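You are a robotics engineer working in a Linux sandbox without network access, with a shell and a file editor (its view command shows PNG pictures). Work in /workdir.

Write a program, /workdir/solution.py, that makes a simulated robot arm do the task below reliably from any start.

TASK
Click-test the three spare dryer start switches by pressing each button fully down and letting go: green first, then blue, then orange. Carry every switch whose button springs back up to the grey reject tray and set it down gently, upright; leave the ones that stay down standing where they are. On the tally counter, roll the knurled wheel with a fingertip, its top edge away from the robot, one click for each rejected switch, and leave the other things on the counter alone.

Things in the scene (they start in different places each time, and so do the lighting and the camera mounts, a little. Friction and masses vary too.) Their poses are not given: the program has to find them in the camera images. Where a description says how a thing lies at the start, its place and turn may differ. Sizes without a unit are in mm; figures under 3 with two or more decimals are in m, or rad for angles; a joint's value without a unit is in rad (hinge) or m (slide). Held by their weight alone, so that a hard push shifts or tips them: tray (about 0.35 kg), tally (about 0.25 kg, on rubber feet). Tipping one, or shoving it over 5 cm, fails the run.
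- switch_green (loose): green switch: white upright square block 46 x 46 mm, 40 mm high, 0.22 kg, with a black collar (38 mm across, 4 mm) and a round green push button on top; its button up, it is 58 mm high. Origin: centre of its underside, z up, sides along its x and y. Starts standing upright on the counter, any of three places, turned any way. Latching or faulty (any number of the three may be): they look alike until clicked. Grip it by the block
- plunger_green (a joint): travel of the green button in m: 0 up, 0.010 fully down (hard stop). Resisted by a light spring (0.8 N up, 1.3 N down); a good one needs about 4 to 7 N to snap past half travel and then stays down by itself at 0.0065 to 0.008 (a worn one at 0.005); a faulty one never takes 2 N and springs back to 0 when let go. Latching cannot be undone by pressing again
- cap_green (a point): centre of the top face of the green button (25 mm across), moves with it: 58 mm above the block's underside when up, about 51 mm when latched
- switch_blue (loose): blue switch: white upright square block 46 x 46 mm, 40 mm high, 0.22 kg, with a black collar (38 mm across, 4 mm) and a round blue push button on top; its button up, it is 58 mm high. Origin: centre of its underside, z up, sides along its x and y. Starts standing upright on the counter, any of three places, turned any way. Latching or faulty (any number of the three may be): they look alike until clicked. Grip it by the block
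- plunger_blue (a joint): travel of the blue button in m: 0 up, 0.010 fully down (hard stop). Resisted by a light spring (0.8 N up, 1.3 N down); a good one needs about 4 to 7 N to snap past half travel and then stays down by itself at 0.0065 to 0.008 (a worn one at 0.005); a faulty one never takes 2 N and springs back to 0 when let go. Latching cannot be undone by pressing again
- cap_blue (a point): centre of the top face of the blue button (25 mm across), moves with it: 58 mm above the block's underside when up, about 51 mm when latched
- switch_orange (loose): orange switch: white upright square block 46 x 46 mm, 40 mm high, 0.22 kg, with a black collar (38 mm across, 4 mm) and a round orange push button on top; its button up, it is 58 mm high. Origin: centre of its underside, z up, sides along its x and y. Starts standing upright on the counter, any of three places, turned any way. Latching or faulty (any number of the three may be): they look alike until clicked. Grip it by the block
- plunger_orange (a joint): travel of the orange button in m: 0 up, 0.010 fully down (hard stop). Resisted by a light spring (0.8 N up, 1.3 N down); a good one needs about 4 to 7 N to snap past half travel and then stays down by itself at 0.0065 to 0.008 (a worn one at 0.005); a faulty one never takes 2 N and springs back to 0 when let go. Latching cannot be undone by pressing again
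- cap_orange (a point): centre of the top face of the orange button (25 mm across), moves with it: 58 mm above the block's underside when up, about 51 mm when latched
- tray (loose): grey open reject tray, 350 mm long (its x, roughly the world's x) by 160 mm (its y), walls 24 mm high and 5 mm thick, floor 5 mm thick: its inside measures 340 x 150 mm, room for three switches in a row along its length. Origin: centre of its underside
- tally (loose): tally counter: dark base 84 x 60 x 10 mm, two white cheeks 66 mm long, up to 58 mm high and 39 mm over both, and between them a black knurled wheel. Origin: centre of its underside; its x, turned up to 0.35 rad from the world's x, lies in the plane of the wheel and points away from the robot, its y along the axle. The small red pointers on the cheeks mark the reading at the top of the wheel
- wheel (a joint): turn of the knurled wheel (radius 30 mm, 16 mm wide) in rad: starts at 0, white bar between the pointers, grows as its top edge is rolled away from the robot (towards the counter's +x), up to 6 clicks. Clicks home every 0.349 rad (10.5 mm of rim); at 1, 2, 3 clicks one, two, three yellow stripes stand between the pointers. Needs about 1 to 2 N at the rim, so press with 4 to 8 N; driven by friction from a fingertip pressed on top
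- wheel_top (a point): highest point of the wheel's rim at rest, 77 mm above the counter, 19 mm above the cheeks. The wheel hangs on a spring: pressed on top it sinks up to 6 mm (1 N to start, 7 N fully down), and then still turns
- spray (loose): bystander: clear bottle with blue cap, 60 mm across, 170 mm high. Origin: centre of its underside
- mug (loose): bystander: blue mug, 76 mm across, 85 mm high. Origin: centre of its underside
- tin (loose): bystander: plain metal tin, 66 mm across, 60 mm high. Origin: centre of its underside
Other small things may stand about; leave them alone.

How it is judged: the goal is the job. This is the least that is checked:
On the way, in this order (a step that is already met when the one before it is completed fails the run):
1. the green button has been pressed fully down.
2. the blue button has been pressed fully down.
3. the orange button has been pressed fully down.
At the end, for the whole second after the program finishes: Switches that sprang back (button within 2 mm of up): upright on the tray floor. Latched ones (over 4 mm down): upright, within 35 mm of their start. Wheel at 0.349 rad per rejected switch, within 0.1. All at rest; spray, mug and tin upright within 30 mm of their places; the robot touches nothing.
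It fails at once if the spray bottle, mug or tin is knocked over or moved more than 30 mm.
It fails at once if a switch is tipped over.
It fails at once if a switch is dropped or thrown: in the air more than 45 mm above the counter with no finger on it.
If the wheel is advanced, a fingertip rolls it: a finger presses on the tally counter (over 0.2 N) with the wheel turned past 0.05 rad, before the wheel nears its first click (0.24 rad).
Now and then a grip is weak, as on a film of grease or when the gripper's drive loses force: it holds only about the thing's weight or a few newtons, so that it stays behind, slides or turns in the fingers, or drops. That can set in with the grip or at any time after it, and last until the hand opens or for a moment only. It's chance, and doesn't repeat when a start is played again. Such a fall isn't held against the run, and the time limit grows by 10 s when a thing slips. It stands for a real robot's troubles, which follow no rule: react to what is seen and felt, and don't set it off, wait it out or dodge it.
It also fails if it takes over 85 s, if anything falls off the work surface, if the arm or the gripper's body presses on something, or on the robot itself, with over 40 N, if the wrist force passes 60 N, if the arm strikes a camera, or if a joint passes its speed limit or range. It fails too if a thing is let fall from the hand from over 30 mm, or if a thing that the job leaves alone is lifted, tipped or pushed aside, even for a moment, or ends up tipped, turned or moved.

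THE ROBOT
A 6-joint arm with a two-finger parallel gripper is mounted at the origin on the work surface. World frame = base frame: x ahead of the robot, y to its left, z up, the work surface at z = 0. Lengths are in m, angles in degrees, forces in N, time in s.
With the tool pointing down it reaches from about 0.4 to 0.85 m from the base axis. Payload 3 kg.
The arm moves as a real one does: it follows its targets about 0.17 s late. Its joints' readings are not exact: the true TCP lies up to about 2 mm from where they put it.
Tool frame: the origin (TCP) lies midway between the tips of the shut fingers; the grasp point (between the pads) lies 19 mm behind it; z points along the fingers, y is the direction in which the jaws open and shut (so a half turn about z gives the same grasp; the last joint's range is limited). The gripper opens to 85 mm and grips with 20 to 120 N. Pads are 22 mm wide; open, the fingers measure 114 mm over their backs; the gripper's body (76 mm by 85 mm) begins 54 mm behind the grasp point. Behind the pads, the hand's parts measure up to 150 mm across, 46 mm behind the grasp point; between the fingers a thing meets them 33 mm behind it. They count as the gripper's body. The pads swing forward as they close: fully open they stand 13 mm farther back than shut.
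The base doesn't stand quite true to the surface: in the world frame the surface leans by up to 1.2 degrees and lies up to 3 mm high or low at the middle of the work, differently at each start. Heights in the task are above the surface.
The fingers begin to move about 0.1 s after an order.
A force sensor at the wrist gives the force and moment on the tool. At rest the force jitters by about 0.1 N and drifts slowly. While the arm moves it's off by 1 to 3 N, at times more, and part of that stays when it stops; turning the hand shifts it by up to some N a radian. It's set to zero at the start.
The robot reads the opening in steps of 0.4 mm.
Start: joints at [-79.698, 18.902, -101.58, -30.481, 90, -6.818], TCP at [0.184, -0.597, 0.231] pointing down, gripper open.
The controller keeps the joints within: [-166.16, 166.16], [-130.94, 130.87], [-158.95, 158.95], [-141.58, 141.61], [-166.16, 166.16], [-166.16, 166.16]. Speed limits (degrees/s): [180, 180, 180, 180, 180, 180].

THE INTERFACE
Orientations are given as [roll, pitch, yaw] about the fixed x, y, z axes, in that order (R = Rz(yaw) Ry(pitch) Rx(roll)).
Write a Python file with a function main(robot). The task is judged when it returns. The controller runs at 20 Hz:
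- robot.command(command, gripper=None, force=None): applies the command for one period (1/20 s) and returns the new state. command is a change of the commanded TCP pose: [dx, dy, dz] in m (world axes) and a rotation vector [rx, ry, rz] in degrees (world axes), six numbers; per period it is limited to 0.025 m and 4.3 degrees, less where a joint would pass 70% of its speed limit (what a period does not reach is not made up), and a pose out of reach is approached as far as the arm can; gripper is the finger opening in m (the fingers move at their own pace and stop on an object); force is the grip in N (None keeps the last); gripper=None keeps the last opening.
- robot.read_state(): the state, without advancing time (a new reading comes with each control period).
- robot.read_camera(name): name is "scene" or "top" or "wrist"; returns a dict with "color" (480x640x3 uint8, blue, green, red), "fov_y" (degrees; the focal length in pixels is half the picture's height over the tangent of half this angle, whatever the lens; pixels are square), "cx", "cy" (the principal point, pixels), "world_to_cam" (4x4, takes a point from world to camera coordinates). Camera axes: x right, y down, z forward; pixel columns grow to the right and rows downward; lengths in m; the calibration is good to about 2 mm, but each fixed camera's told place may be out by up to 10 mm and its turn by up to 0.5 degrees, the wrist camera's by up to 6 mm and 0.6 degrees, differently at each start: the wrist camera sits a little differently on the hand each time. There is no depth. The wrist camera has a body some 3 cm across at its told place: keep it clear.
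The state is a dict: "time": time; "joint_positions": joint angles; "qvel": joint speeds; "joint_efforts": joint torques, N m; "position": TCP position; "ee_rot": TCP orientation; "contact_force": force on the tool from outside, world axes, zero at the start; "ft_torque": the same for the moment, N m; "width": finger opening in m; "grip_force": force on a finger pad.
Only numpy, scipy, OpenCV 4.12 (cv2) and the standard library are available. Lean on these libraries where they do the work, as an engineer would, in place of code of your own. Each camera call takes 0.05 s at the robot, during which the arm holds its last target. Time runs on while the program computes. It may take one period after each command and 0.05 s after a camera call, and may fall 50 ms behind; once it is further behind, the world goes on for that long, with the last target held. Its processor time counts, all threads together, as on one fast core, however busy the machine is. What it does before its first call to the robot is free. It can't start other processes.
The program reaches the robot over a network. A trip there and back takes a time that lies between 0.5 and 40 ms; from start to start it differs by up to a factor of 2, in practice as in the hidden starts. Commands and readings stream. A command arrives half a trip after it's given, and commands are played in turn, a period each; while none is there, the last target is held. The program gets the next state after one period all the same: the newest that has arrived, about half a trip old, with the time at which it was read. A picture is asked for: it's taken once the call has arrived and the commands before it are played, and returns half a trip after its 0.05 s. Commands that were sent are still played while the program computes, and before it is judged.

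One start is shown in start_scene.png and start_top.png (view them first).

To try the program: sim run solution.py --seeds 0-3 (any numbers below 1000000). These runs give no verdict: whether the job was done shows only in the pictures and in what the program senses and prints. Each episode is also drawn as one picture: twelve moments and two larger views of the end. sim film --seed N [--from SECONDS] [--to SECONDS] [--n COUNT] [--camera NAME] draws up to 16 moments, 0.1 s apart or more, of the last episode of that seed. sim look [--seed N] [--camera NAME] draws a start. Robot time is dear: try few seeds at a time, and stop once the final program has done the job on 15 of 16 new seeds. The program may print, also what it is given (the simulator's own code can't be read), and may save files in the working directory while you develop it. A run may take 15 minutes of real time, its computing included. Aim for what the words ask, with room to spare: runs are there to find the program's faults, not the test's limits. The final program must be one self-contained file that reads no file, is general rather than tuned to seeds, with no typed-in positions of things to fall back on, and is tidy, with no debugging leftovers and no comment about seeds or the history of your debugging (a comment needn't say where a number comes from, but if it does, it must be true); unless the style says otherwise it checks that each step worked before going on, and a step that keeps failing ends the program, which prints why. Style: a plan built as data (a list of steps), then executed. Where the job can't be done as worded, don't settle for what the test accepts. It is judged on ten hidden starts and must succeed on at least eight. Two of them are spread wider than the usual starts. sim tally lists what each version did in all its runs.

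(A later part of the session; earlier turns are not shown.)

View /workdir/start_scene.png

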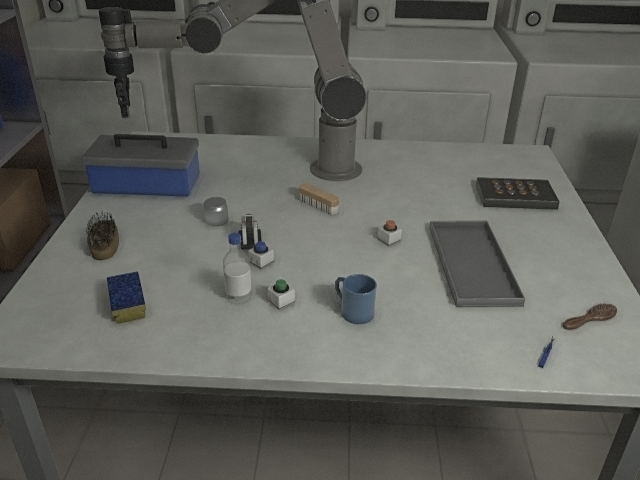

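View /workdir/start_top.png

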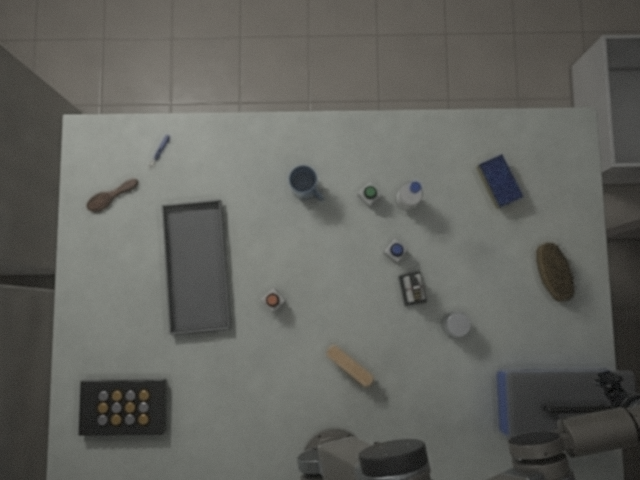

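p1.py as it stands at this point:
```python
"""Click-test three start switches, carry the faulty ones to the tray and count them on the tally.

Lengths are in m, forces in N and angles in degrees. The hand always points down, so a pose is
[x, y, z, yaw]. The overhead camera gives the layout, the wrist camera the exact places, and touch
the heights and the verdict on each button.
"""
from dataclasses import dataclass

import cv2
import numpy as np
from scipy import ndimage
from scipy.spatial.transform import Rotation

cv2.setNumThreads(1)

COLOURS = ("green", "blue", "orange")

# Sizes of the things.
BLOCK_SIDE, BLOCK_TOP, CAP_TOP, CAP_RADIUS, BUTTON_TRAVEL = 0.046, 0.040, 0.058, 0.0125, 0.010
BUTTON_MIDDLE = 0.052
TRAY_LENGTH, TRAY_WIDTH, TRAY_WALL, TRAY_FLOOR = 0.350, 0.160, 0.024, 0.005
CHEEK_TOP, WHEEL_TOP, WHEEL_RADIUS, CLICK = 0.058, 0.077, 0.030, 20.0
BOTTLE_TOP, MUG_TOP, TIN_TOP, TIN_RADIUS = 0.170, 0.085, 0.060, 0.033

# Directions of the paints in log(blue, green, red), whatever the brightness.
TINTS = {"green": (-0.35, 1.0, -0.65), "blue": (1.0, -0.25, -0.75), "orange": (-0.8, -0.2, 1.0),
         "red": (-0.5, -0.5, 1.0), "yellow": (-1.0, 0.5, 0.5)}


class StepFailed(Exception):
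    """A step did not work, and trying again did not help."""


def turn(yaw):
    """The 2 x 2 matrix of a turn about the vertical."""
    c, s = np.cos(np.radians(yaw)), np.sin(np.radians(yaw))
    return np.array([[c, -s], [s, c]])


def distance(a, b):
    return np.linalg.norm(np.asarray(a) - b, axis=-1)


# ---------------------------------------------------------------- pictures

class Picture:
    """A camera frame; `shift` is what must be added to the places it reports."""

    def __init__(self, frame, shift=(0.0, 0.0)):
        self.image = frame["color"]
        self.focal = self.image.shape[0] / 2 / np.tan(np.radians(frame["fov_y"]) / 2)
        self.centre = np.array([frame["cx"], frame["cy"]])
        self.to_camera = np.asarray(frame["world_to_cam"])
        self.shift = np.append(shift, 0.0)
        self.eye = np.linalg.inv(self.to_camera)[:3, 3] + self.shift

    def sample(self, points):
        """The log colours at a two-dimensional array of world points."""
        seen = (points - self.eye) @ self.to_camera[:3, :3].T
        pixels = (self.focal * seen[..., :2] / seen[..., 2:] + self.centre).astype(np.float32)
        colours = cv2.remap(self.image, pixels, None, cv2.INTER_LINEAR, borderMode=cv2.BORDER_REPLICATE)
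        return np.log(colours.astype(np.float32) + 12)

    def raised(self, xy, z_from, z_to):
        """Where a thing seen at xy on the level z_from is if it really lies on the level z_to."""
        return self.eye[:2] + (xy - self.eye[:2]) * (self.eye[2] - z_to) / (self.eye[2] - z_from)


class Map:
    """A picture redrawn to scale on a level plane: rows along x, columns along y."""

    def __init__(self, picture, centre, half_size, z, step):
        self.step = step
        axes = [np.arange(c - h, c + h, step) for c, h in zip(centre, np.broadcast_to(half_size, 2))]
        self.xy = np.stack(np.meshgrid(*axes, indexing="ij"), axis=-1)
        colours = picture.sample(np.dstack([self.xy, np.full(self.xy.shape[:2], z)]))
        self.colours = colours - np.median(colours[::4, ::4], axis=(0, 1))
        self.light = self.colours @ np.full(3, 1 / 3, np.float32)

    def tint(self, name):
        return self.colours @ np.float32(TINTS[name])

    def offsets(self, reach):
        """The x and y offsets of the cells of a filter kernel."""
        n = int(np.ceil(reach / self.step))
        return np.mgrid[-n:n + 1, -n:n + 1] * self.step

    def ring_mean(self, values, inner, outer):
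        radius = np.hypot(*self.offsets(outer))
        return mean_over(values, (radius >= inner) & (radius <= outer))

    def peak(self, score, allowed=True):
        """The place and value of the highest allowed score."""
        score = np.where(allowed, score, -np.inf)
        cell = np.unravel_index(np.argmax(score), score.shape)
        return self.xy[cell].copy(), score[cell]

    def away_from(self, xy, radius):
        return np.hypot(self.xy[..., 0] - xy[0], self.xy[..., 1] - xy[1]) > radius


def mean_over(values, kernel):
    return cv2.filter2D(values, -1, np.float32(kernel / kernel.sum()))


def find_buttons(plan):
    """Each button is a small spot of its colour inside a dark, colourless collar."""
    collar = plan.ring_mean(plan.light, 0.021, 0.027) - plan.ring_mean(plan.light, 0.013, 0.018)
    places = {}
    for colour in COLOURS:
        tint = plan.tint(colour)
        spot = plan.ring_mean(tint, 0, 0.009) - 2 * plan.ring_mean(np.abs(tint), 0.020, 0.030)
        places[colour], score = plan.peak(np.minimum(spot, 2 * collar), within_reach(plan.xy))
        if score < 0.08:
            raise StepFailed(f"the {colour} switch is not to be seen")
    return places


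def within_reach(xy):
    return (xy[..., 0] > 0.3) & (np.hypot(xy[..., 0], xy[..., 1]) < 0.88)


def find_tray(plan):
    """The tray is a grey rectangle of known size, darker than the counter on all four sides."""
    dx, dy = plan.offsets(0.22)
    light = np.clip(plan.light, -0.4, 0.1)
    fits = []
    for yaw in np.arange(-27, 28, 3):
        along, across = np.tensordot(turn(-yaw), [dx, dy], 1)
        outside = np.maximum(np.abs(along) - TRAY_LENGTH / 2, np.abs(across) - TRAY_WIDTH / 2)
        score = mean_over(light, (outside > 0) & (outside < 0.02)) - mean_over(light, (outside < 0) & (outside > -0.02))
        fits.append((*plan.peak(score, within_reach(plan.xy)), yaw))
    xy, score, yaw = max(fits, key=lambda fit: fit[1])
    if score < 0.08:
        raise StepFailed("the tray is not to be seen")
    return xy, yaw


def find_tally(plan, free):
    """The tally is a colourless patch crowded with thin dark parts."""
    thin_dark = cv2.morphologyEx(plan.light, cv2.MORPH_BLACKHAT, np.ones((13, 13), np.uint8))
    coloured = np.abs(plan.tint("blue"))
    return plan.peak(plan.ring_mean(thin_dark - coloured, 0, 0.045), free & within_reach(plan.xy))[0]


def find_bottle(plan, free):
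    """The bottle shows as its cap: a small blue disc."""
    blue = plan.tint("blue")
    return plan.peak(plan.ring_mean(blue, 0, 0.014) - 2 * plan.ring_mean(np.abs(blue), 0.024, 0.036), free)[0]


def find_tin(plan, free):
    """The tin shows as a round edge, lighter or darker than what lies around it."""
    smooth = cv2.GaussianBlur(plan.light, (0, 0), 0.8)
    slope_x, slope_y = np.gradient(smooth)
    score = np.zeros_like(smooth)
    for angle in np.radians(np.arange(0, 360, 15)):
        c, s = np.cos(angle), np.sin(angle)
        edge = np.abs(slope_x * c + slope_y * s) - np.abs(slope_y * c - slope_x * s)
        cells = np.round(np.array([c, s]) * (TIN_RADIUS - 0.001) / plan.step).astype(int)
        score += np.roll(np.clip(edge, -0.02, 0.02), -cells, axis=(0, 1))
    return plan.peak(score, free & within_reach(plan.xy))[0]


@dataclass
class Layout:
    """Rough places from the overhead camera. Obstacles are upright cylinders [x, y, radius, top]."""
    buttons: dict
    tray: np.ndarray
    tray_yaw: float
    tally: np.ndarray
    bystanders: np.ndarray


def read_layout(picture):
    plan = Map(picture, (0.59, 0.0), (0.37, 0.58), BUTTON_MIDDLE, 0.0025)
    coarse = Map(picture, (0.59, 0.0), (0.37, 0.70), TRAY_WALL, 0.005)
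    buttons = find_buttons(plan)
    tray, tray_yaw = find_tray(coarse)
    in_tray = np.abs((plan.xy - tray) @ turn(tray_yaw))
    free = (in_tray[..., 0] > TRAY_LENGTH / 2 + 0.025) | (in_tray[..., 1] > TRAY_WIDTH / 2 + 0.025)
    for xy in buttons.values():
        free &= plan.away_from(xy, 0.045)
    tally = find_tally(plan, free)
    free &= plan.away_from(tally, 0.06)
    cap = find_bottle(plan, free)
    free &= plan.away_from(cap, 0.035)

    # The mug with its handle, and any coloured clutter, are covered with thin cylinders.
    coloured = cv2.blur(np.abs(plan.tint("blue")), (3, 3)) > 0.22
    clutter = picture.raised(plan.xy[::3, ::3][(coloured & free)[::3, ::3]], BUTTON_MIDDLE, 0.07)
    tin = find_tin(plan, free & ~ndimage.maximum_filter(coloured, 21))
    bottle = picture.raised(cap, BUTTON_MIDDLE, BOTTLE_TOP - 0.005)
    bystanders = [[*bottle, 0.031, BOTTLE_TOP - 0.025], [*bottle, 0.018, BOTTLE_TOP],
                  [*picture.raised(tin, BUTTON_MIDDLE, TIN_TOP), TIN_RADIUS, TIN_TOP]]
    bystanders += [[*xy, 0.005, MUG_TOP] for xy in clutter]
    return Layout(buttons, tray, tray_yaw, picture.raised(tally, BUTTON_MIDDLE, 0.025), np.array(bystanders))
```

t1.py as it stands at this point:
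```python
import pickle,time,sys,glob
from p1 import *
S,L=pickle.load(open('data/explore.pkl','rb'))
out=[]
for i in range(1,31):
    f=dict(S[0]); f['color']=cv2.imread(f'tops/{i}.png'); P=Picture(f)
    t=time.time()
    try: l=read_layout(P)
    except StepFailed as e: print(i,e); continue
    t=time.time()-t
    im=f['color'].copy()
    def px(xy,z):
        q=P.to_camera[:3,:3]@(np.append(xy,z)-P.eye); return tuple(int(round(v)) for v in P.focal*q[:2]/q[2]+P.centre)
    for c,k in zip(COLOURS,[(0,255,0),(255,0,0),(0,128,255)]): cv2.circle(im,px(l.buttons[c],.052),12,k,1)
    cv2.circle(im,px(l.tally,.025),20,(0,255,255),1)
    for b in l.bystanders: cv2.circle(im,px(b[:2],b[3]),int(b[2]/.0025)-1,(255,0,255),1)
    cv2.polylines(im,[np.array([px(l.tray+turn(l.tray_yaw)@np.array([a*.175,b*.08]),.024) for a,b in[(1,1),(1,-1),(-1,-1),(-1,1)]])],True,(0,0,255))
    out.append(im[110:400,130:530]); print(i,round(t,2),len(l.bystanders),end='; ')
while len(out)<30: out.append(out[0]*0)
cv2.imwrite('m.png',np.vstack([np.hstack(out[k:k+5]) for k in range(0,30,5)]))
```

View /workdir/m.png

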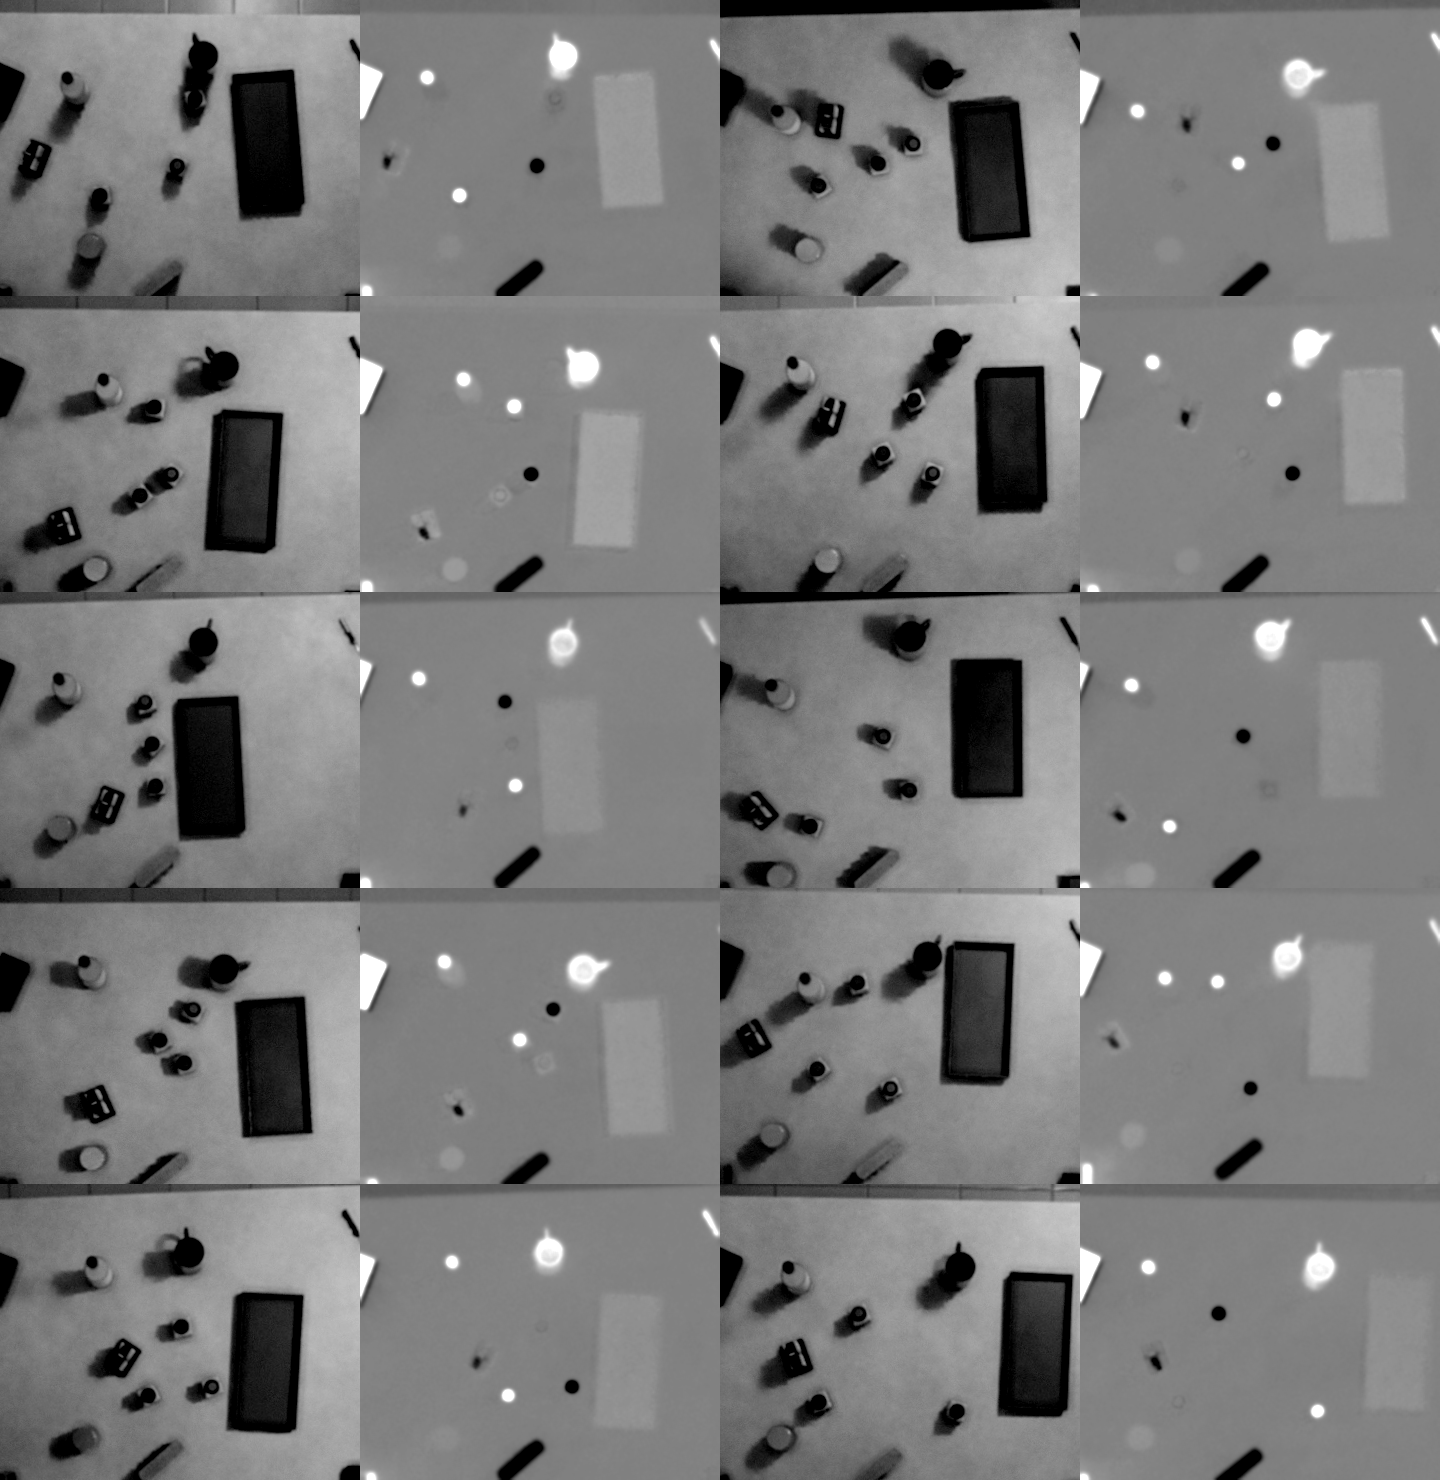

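```bash
cd /workdir; python3 - <<'E'
s=open('p1.py').read()
a=s.index('def find_tin'); b=s.index('@dataclass')
s=s[:a]+'''def find_tin(plan, free):
    """The tin's bare metal is a disc slightly bluer than the counter, which no shadow is."""
    blue = plan.tint("blue")
    score = plan.ring_mean(blue, 0, TIN_RADIUS - 0.003) - plan.ring_mean(blue, TIN_RADIUS + 0.003, 0.05)
    return plan.peak(score, free & within_reach(plan.xy))[0]


'''+s[b:]
s=s.replace('''    collar = plan.ring_mean(plan.light, 0.021, 0.027) - plan.ring_mean(plan.light, 0.013, 0.018)
''','''    blue_light = plan.colours[..., 0]   # in blue light a collar is dark and the bottle's cap is not
    collar = plan.ring_mean(blue_light, 0.021, 0.027) - plan.ring_mean(blue_light, 0.013, 0.018)
''')
s=s.replace("plan.peak(np.minimum(spot, 2 * collar), within_reach(plan.xy))","plan.peak(collar, (spot > 0.12) & within_reach(plan.xy))\n        if colour=='blue': print('sc',round(float(score),2),round(float(plan.peak(collar,(spot>.12)&within_reach(plan.xy)&plan.away_from(places[colour],.03))[1]),2),end=' ')\n        print(round(float(plan.peak(spot,~plan.away_from(places[colour],.01))[1]),2),end=' ')")
a=s.index('    coloured = cv2.blur'); b=s.index('    bottle = picture')
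s=s[:a]+'''    blue = cv2.blur(plan.tint("blue"), (3, 3))
    coloured = np.abs(blue) > 0.13
    cover = (coloured & free)[::3, ::3]
    clutter = picture.raised(plan.xy[::3, ::3][cover], BUTTON_MIDDLE, 0.03)
    heights = np.where(blue[::3, ::3][cover] > 0, MUG_TOP, 0.05)
    tin = find_tin(plan, ~ndimage.maximum_filter(coloured | ~free, 15) & ~ndimage.maximum_filter(coloured, 33))
'''+s[b:]
s=s.replace("[[*xy, 0.005, MUG_TOP] for xy in clutter]","[[*xy, 0.003, top] for xy, top in zip(clutter, heights)]")
open('p1.py','w').write(s)
E
sed -i "s/,end='; ')/)/; s/int(b\[2\]\/.0025)-1/int(b[2]\/.0025)/" t1.py; python3 t1.py
```

View /workdir/m.png

```text
0.27 sc 0.4 0.12 0.56 0.49 1 0.16 495
0.33 sc 0.43 0.13 0.56 0.54 2 0.15 540
0.34 sc 0.38 0.11 0.5 0.51 3 0.15 520
0.33 sc 0.38 0.11 0.52 0.51 4 0.15 458
0.37 sc 0.4 0.13 0.56 0.54 5 0.16 506
0.23 sc 0.32 0.05 0.37 0.42 6 0.15 476
0.35 sc 0.39 0.08 0.58 0.52 7 0.16 472
0.34 sc 0.41 0.11 0.52 0.5 8 0.16 537
0.36 sc 0.41 0.11 0.56 0.52 9 0.16 489
0.24 sc 0.31 0.07 0.44 0.44 10 0.16 554
0.33 sc 0.37 0.08 0.6 0.53 11 0.16 467
0.35 sc 0.3 0.1 0.53 0.53 12 0.16 539
0.26 sc 0.32 0.11 0.42 0.42 13 0.15 437
0.33 sc 0.41 0.1 0.58 0.54 14 0.15 527
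0.24 sc 0.27 0.09 0.46 0.41 15 0.16 411
0.33 sc 0.28 0.09 0.57 0.54 16 0.16 439
0.26 sc 0.33 0.07 0.39 0.43 17 0.16 449
0.34 sc 0.37 0.11 0.69 0.48 18 0.16 513
0.26 sc 0.34 0.11 0.49 0.43 19 0.16 490
0.33 sc 0.4 0.12 0.59 0.51 20 0.16 480
0.22 sc 0.33 0.11 0.39 0.42 21 0.16 484
0.36 sc 0.37 0.04 0.58 0.51 22 0.16 450
0.33 sc 0.34 0.04 0.6 0.52 23 0.16 560
0.33 sc 0.41 0.1 0.54 0.49 24 0.16 466
0.23 sc 0.31 0.09 0.39 0.43 25 0.16 457
0.27 sc 0.37 0.12 0.43 0.47 26 0.16 463
0.34 sc 0.39 0.08 0.59 0.51 27 0.15 541
0.32 sc 0.34 0.07 0.53 0.52 28 0.15 479
0.33 sc 0.43 0.12 0.57 0.56 29 0.16 449
0.29 sc 0.36 0.13 0.43 0.48 30 0.16 425
```

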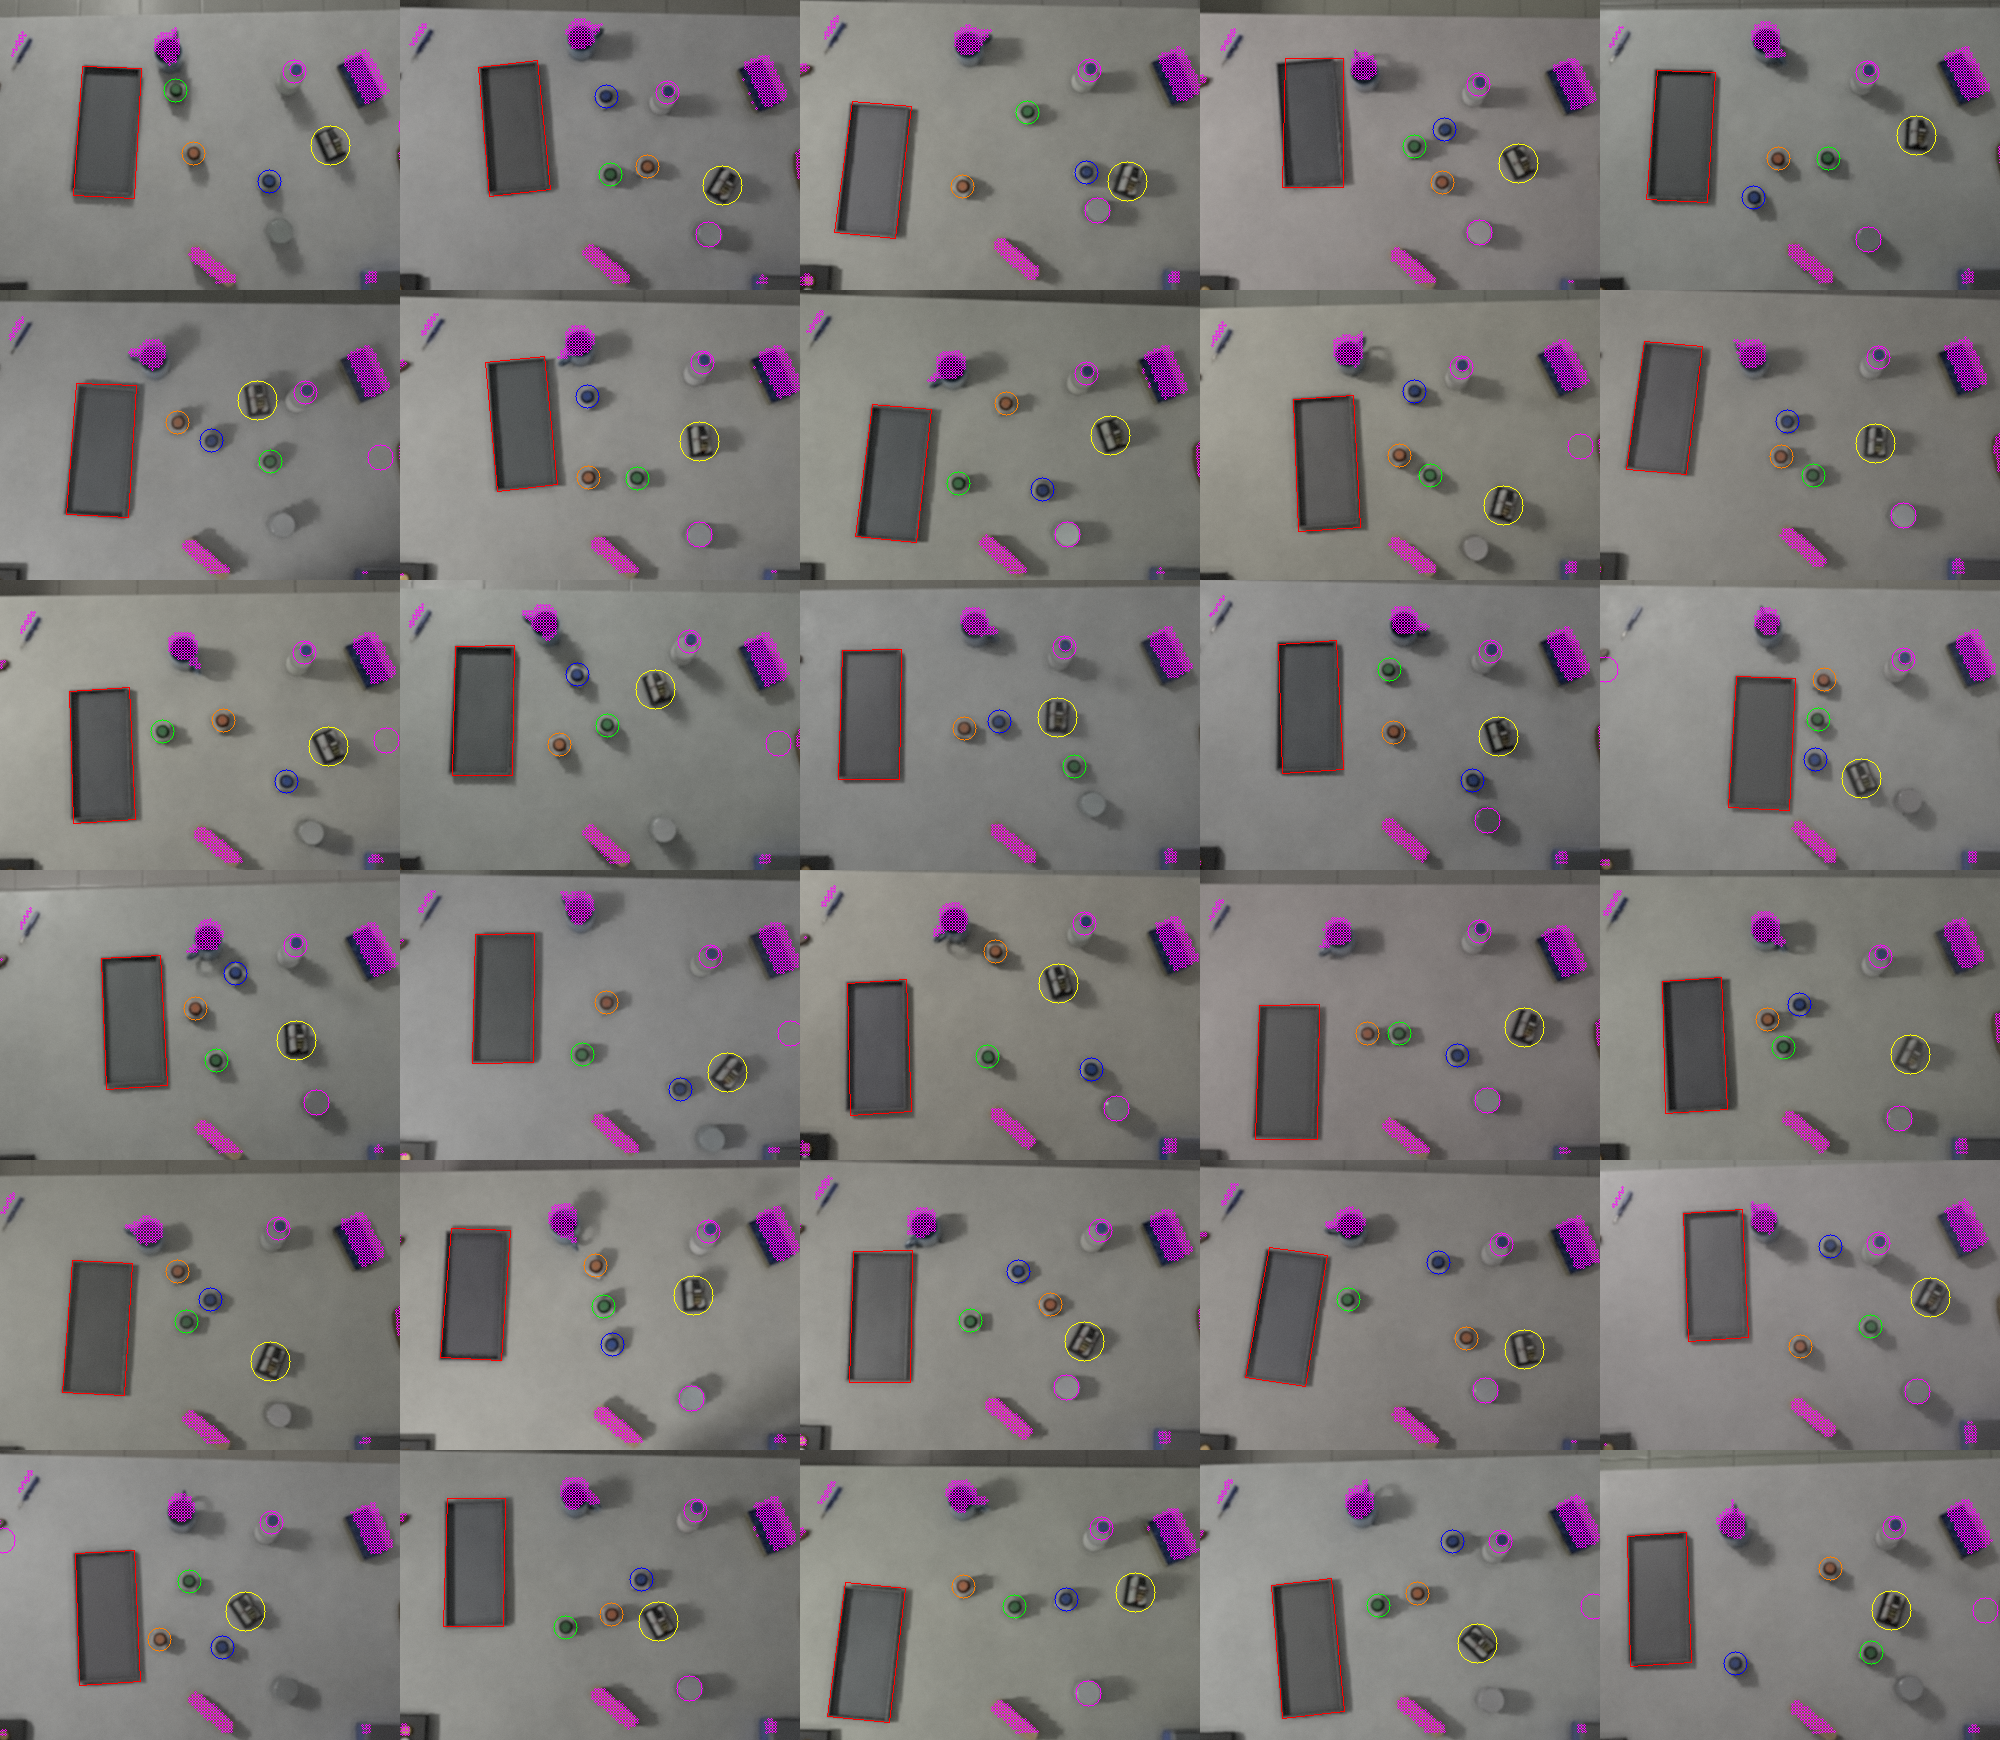

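```bash
cd /workdir; python3 - <<'E'
s=open('p1.py').read()
s=''.join(l for l in s.splitlines(True) if 'print(' not in l)
s=s.replace('''shadow is."""
    blue = plan.tint("blue")''','''shadow is."""
    blue = np.clip(plan.tint("blue"), -0.015, 0.06)''')
s=s.replace("if score < 0.08:\n            raise StepFailed(f\"the {colour}","if score < 0.15:\n            raise StepFailed(f\"the {colour}")
open('p1.py','w').write(s)
E
python3 t1.py >/dev/null
cat > p2.py <<'E'


def locate_button(picture, colour, near, reach):
    """The centre of a button within `reach` of `near` in a wrist picture, or None."""
    wide = Map(picture, near, reach + 0.03, BUTTON_MIDDLE, 0.002)
    tint = wide.tint(colour)
    spot = wide.ring_mean(tint, 0, 0.010) - 2 * wide.ring_mean(np.abs(tint), 0.022, 0.030)
    rough, strength = wide.peak(spot, ~wide.away_from(near, reach))
    if strength < 0.15:
        return None
    close = Map(picture, rough, 0.03, BUTTON_MIDDLE, 0.0005)
    tint = cv2.GaussianBlur(close.tint(colour), (0, 0), 1.5)
    painted = (tint > 0.5 * np.median(tint[~close.away_from(rough, 0.009)])) & ~close.away_from(rough, 0.022)
    painted = ndimage.binary_fill_holes(painted)
    if not 0.65 < painted.sum() * close.step ** 2 / (np.pi * CAP_RADIUS ** 2) < 1.7:
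        return None
    return close.xy[painted].mean(axis=0)


def block_edges(picture, centre):
    """For each whole degree from 0 to 89, how well a square so turned fits the edges of the block's top."""
    along, out = np.meshgrid(np.linspace(-0.019, 0.019, 24), BLOCK_SIDE / 2 + np.arange(-4, 7) * 0.0006)
    turns = np.moveaxis(turn(np.arange(360)), -1, 0)
    xy = centre + np.stack([out.ravel(), along.ravel()], axis=1) @ turns.transpose(0, 2, 1)
    light = picture.sample(np.dstack([xy, np.full(xy.shape[:2], BLOCK_TOP)])).mean(axis=2).reshape(360, *out.shape)
    steps = np.median(light[:, 2:] - light[:, :-2], axis=2)
    return np.sqrt(np.abs(steps).max(axis=1)).reshape(4, 90).sum(axis=0)


def block_turn(edges):
    return float(np.argmax(ndimage.gaussian_filter1d(edges, 2, mode="wrap")))


def stands_upright(picture, centre):
    """Seen from above, only an upright switch has its dark collar all round the button."""
    angles, radii = np.meshgrid(np.radians(np.arange(0, 360, 15)), np.arange(0.013, 0.023, 0.0005))
    xy = centre + np.dstack([radii * np.cos(angles), radii * np.sin(angles)])
    light = picture.sample(np.dstack([xy, np.full(angles.shape, BLOCK_TOP + 0.004)])).mean(axis=2)
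    return np.mean(light[-4:].max(axis=0) - light[:-8].min(axis=0) > 0.3) > 0.8


def locate_tally(picture, near):
    """The wheel's centre and the turn of its plane, from the two red pointers, or None."""
    plan = Map(picture, near, 0.06, CHEEK_TOP, 0.0005)
    red = cv2.GaussianBlur(plan.tint("red") - np.abs(plan.colours @ np.float32([1, -1, 0])), (0, 0), 1.5)
    labels, count = ndimage.label(red > max(0.1, 0.4 * red.max()))
    spots = [plan.xy[labels == n].mean(axis=0) for n in range(1, count + 1) if np.sum(labels == n) > 15]
    for right, left in permutations(spots, 2):
        axle = left - right
        yaw = np.degrees(np.arctan2(-axle[0], axle[1]))
        if 0.024 < np.linalg.norm(axle) < 0.036 and abs(yaw) < 45:
            return (left + right) / 2, yaw
    return None


def wheel_angle(picture, centre, yaw):
    """How far the wheel has turned: its white bar is the brightest band on the rim in blue light."""
    angles = np.arange(-30.0, 76.0)
    around, across = np.meshgrid(np.radians(angles), np.linspace(-0.004, 0.004, 9))
    xy = centre + np.dstack([WHEEL_RADIUS * np.sin(around), across]) @ turn(yaw).T
    rim = picture.sample(np.dstack([xy, WHEEL_TOP - WHEEL_RADIUS * (1 - np.cos(around))])).mean(axis=0)
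    white = rim[:, 0] - np.maximum(rim[:, 2] - rim[:, 0], 0)
    return angles[np.argmax(ndimage.gaussian_filter1d(white, 3))]


# ---------------------------------------------------------------- room for the hand

def hand_boxes(opening, load=False):
    """The hand as boxes in its own frame: [x, y, half length, half width, underside above the TCP].

    At yaw 0 its x is the world's x and the jaws open along y.
    """
    boxes = [[0, 0, 0.012, opening / 2 + 0.015, 0.0],       # fingertips
             [0, 0, 0.018, opening / 2 + 0.026, 0.033],     # finger joints
             [0, 0, 0.020, opening / 2 + 0.034, 0.047],     # links
             [0, 0, 0.020, 0.064 + opening / 8, 0.073],     # knuckles
             [0, 0, 0.040, 0.044, 0.073],                   # body
             [0.055, 0.018, 0.033, 0.025, 0.120]]           # camera on its bracket
    if load:
        boxes.append([0, 0, BLOCK_SIDE / 2, BLOCK_SIDE / 2, -GRIP_HEIGHT])
    return np.array(boxes)


def clearance(poses, boxes, obstacles):
    """For each pose, the least sideways gap between the hand and any obstacle that reaches up to it."""
    poses = np.atleast_2d(poses)
    low, high = poses[:, :2].min(axis=0) - 0.16, poses[:, :2].max(axis=0) + 0.16
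    obstacles = obstacles[np.all((obstacles[:, :2] > low) & (obstacles[:, :2] < high), axis=1)]
    dx, dy = obstacles[:, 0] - poses[:, :1], obstacles[:, 1] - poses[:, 1:2]
    c, s = np.cos(np.radians(poses[:, 3:])), np.sin(np.radians(poses[:, 3:]))
    x, y = c * dx + s * dy, c * dy - s * dx
    gaps = np.full(len(poses), AMPLE_GAP)
    for box_x, box_y, half_x, half_y, underside in boxes:
        gap = np.hypot(np.maximum(np.abs(x - box_x) - half_x, 0), np.maximum(np.abs(y - box_y) - half_y, 0))
        level = obstacles[:, 3] + 0.005 > poses[:, 2:3] + underside
        gaps = np.minimum(gaps, np.min(gap - obstacles[:, 2], axis=1, where=level, initial=AMPLE_GAP))
    return gaps


def wrist_allows(xy, yaw):
    """Whether the last joint is well inside its range with the hand so turned at xy."""
    return np.abs(np.degrees(np.arctan2(xy[1], xy[0])) - 8 - yaw) < 150


def travel_time(start, end):
    change = np.asarray(end) - start
    return max(np.linalg.norm(change[:3]) / SPEED, abs(change[3]) / TURN_SPEED)


# ---------------------------------------------------------------- the arm

class Arm:
    """Straight moves, guarded moves and force readings; `target` is the commanded pose."""

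    def __init__(self, robot):
        self.robot = robot
        self.state = robot.read_state()
        self.target = self.pose
        self.force_zero = np.zeros(3)
        self.opening, self.grip = self.state["width"], GRIP_FORCE
        self.tilt = (Rotation.from_euler("xyz", [180, 0, self.target[3]], degrees=True)
                     * Rotation.from_euler("xyz", self.state["ee_rot"], degrees=True).inv()).as_rotvec(degrees=True)

    @property
    def pose(self):
        yaw = self.state["ee_rot"][2]
        return np.array([*self.state["position"], yaw])

    @property
    def force(self):
        return np.asarray(self.state["contact_force"]) - self.force_zero

    def step(self, target):
        change = target - self.target
        self.state = self.robot.command([*change[:3], 0.0, 0.0, change[3]], self.opening, self.grip)
        self.target = np.array(target, float)

    def wait(self, seconds):
        """Hold still; returns the mean force."""
        forces = []
        for _ in range(round(seconds / PERIOD)):
            self.step(self.target)
            forces.append(self.force)
        return np.mean(forces, axis=0)

    def tare(self):
        self.force_zero = self.force_zero + self.wait(0.15)

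    def move(self, goal, pace=1.0, stop=None):
        """Go straight to a pose with eased ends. Halts and returns False if `stop()` becomes true."""
        start, goal = self.target, np.array(goal, float)
        cruise = travel_time(start, goal) / pace
        ramp = max(round(min(RAMP_TIME, np.sqrt(cruise * RAMP_TIME)) / PERIOD), 1)
        speeds = np.convolve(np.ones(max(int(np.ceil(cruise / PERIOD)), ramp)), np.ones(ramp))
        for share in np.cumsum(speeds) / speeds.sum():
            self.step(start + share * (goal - start))
            if stop and stop():
                self.halt()
                return False
        return True

    def move_z(self, z, pace=1.0, stop=None):
        return self.move([*self.target[:2], z, self.target[3]], pace, stop)

    def halt(self):
        """Drop the lead that the target has over the arm."""
        here = self.pose
        while distance(here[:3], self.target[:3]) > 1e-6:
            change = here - self.target
            self.step(self.target + change / max(1.0, np.linalg.norm(change[:3]) / 0.02, abs(change[3]) / 4))

    def settle(self, tolerance=0.0012):
        """Wait until the arm has caught up with its target."""
        for _ in range(16):
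            self.step(self.target)
            if distance(self.pose[:2], self.target[:2]) < tolerance and np.abs(self.state["qvel"]).max() < 1.0:
                return
        goal, self.target = self.target, self.pose
        self.move(goal)
        self.wait(0.5)
        if distance(self.pose[:3], goal[:3]) > 0.004:
            raise StepFailed(f"the arm cannot reach {np.round(goal, 3)}")

    def feel_down(self, speed, floor, done):
        """Sink until `done()`; returns the heights and upward forces on the way, or None at the floor."""
        trace = []
        while self.target[2] > floor:
            self.step(self.target - [0, 0, speed * PERIOD, 0])
            trace.append((self.pose[2], self.force[2]))
            if done():
                return np.array(trace)
        return None

    def set_fingers(self, opening):
        """Move the fingers and wait until they have stopped."""
        self.opening = opening
        self.wait(0.2)
        for _ in range(30):
            before = self.state["width"]
            self.wait(0.1)
            if abs(self.state["width"] - before) < 0.0005:
                return
E
python3 - <<'E'
s=open('/workdir/p1.py').read()
s=s.replace("from dataclasses import dataclass\n","from dataclasses import dataclass\nfrom itertools import permutations\n")
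s=s.replace("# Directions of the paints",'''# How the arm works.
PERIOD, SPEED, TURN_SPEED, RAMP_TIME = 0.05, 0.33, 75.0, 0.3
TRAVEL_HEIGHT = 0.205               # the fingertips pass over the bottle
GRIP_HEIGHT = 0.012                 # TCP above the underside of a held switch
GRIP_OPENING, GRIP_FORCE = 0.062, 60.0
AMPLE_GAP = 0.03                    # more room than this is no better

# Directions of the paints''')
open('/workdir/p1.py','w').write(s)
E
cat > e2.py <<'E'

import pickle
def main(robot):
    frames=[];log=[]
    rc=robot.command
    class R:
        read_state=robot.read_state
        def command(s,c,g,f):
            st=rc(c,g,f); log.append((arm.target+np.r_[c[:3],c[5]],st,tag[0])); return st
    tag=['']
    f=robot.read_camera('top'); frames.append(('top',f)); L=read_layout(Picture(f))
    arm=Arm(R()); arm.opening=0
    def look(xy,yaw,name):
        arm.move([*(xy-turn(yaw)@[.0674,.022]),TRAVEL_HEIGHT,yaw]); arm.settle()
        f=robot.read_camera('wrist'); frames.append((name,f,xy)); return Picture(f)
    a=locate_button(look(L.buttons['green'],-70,'green'),'green',L.buttons['green'],.05)
    b=locate_button(look(a,20,'green'),'green',a,.05)
    d=np.linalg.solve(turn(-70)-turn(20),b-a); print(a,b,d,L.buttons['green'],arm.state['time'])
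    for c,v in zip(COLOURS,[.02,.012,.012]):
        p=look(L.buttons[c],0,c); xy=locate_button(p,c,L.buttons[c],.05); print(c,xy,block_turn(block_edges(p,xy)),stands_upright(p,xy)); xy=xy+d
        arm.move([*xy,TRAVEL_HEIGHT,0]); arm.move_z(.072); arm.settle(); arm.tare(); tag[0]=c
        arm.feel_down(v,.03,lambda:arm.force[2]>10); z=arm.pose[2]
        arm.step(np.r_[arm.target[:2],z-.0003,0]); arm.wait(.3)
        arm.move_z(z+.0075,.1); arm.wait(.5); arm.move_z(z+.014,.1); arm.wait(.5); tag[0]=''
        frames.append((c+'_low',robot.read_camera('wrist'),xy))
        arm.move_z(TRAVEL_HEIGHT)
    p=look(L.tally,0,'tally'); xy,yaw=locate_tally(p,L.tally); print(xy,yaw,wheel_angle(p,xy,yaw)); xy=xy+d
    u=turn(yaw)[:,0]
    arm.move([*(xy-u*.00525),TRAVEL_HEIGHT,yaw]); arm.move_z(.092); arm.settle()
    for k in range(3):
        arm.tare(); tag[0]='w%d'%k
        arm.feel_down(.012,.06,lambda:arm.force[2]>4); z=arm.pose[2]
        arm.move_z(z-.0015); arm.wait(.3)
        arm.move(arm.target+np.r_[u*.0105,0,0],.06); arm.wait(.4)
        arm.move_z(z+.009,.2); arm.move(arm.target-np.r_[u*.0105,0,0]); arm.settle(); tag[0]=''
        f=robot.read_camera('wrist'); frames.append(('wheel',f,xy)); print(wheel_angle(Picture(f,d),xy,yaw))
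    arm.move_z(TRAVEL_HEIGHT); p=look(xy,0,'tally'); xy,yaw=locate_tally(p,L.tally); print(xy,yaw,wheel_angle(p,xy,yaw))
    pickle.dump((frames,log),open('data/e2.pkl','wb'))
E
cat p1.py p2.py e2.py > explore.py; sim run explore.py --seeds 0
```

View /workdir/m.png

```text
seed 0: stopped at 0.06 s: the program stopped with an error, or used up its computing time (0.06 s)
  peaks (forces smoothed over 0.04 s; joint_speed as a share of its limit): {'wrist_N': 0.01, 'joint_speed': 0.0}
  printed:
    Traceback (most recent call last):
      File "/workdir/explore.py", line 417, in main
        arm=Arm(R()); arm.opening=0
      File "/workdir/explore.py", line 320, in __init__
        self.state = robot.read_state()
                     ~~~~~~~~~~~~~~~~^^
    TypeError: make.<locals>.<lambda>() takes 0 positional arguments but 1 was given
1 run
```

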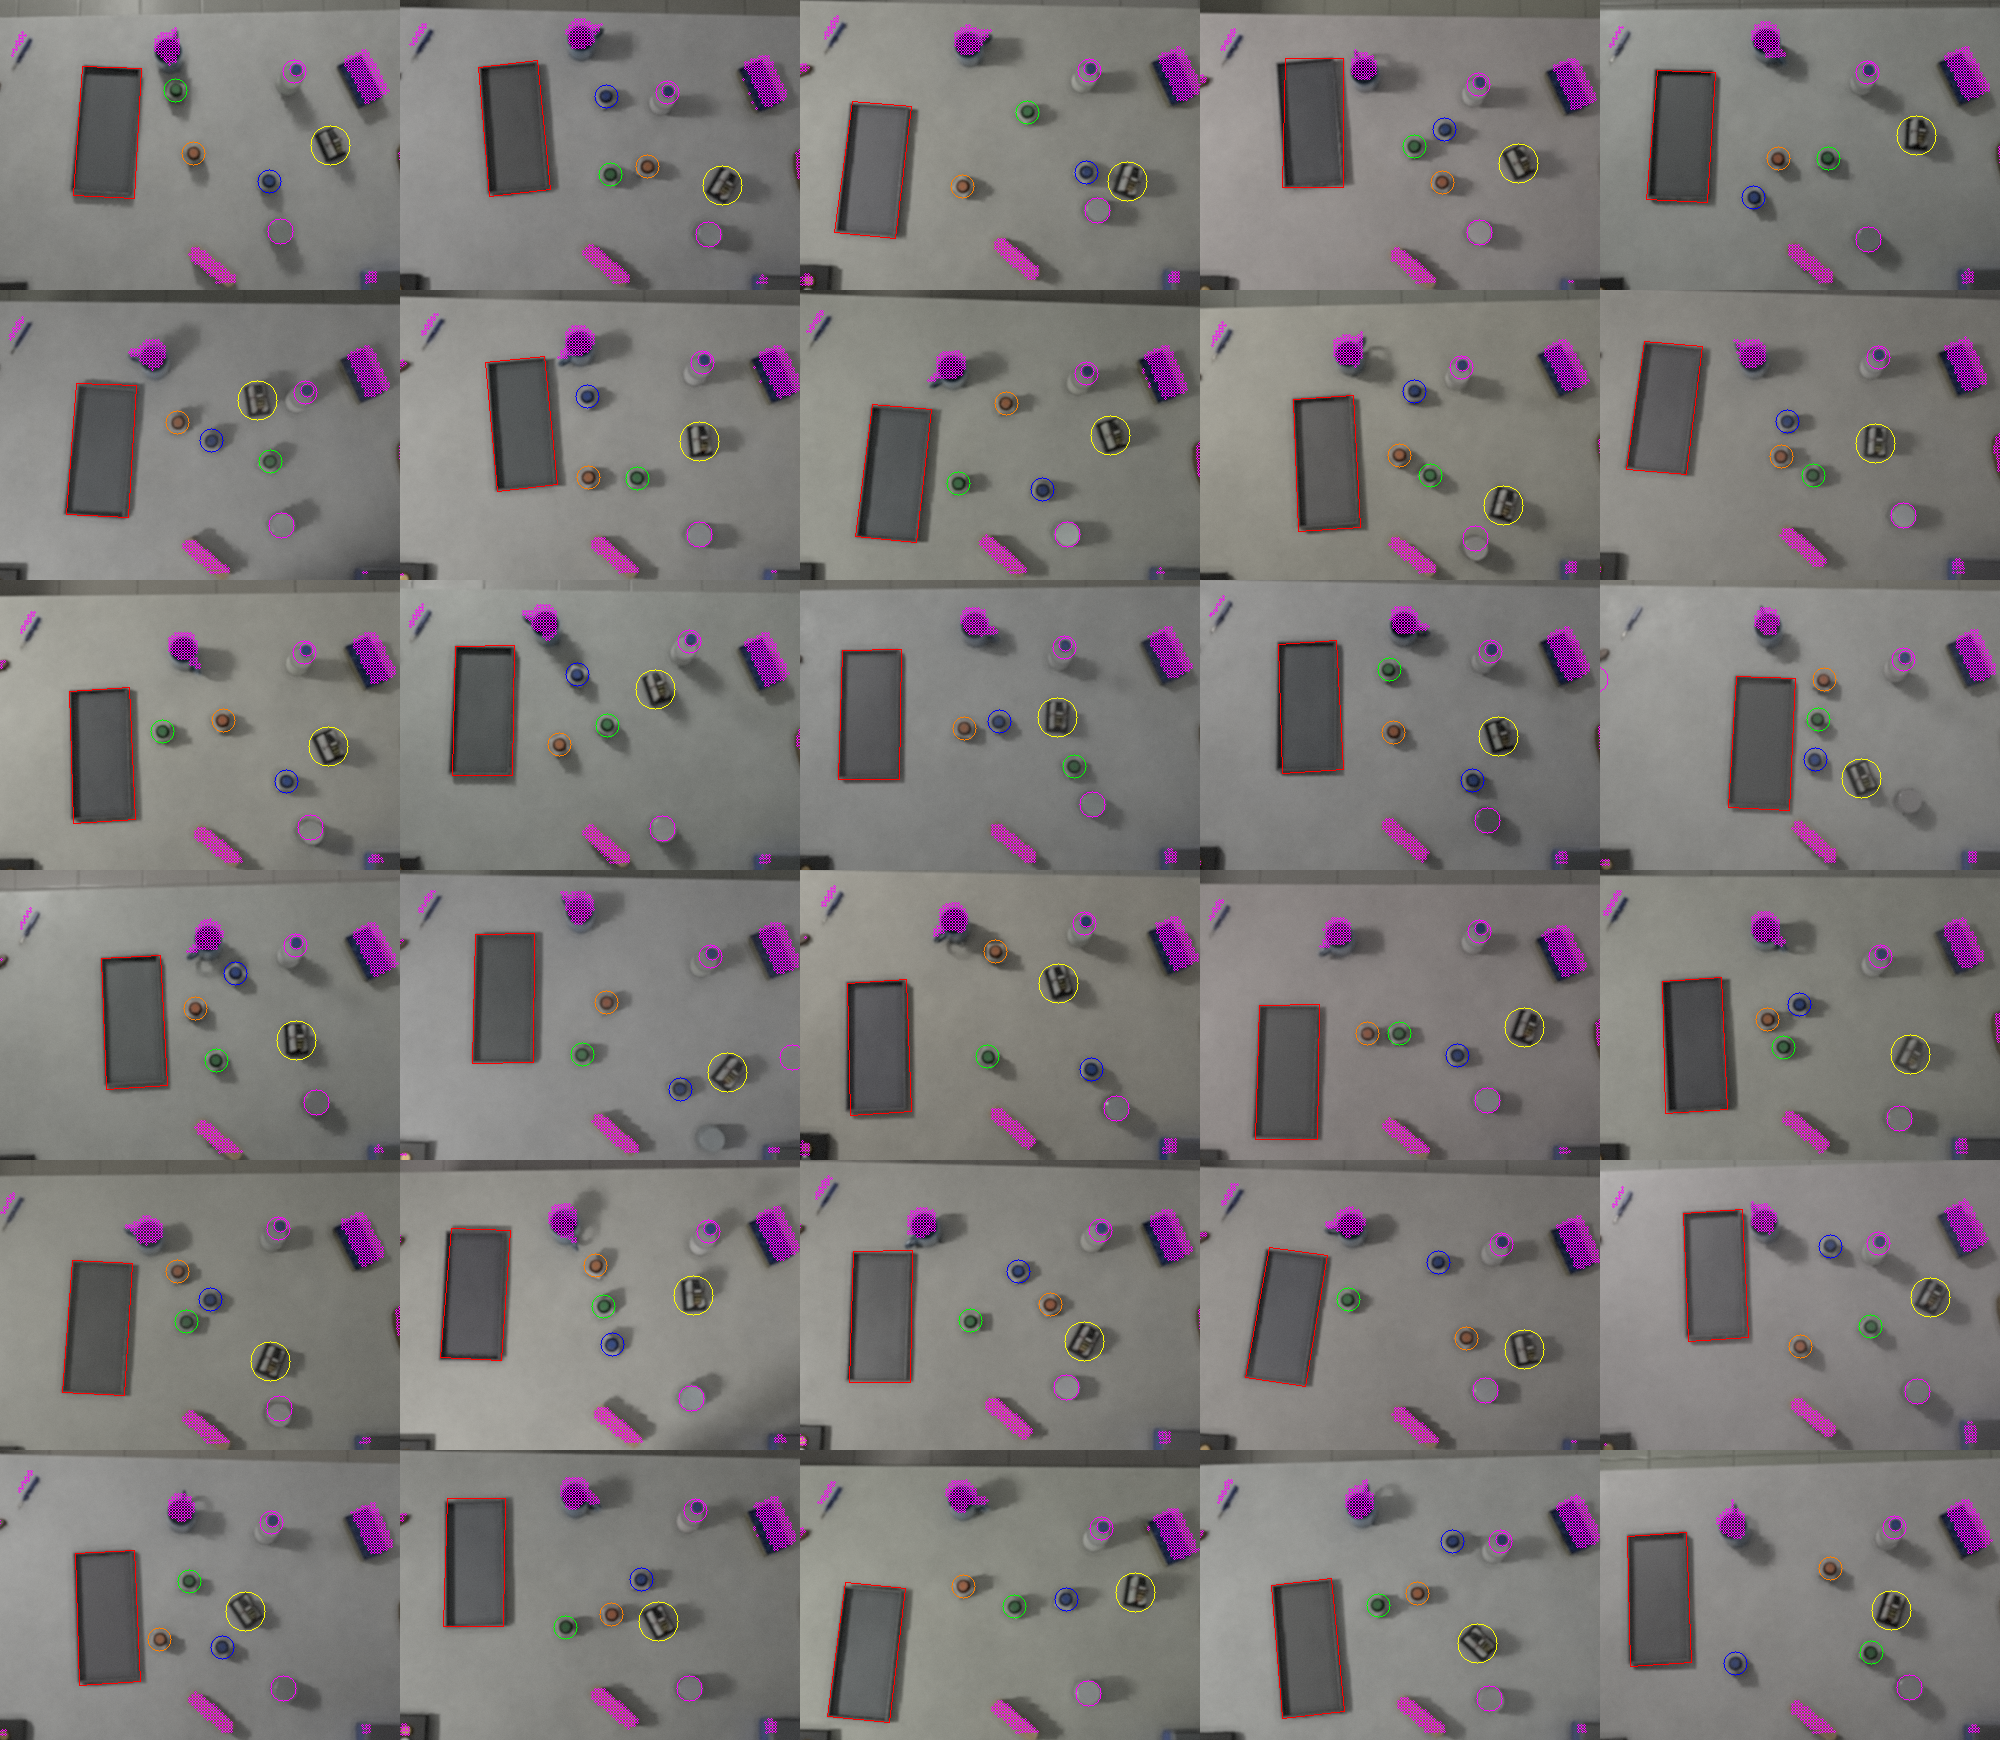

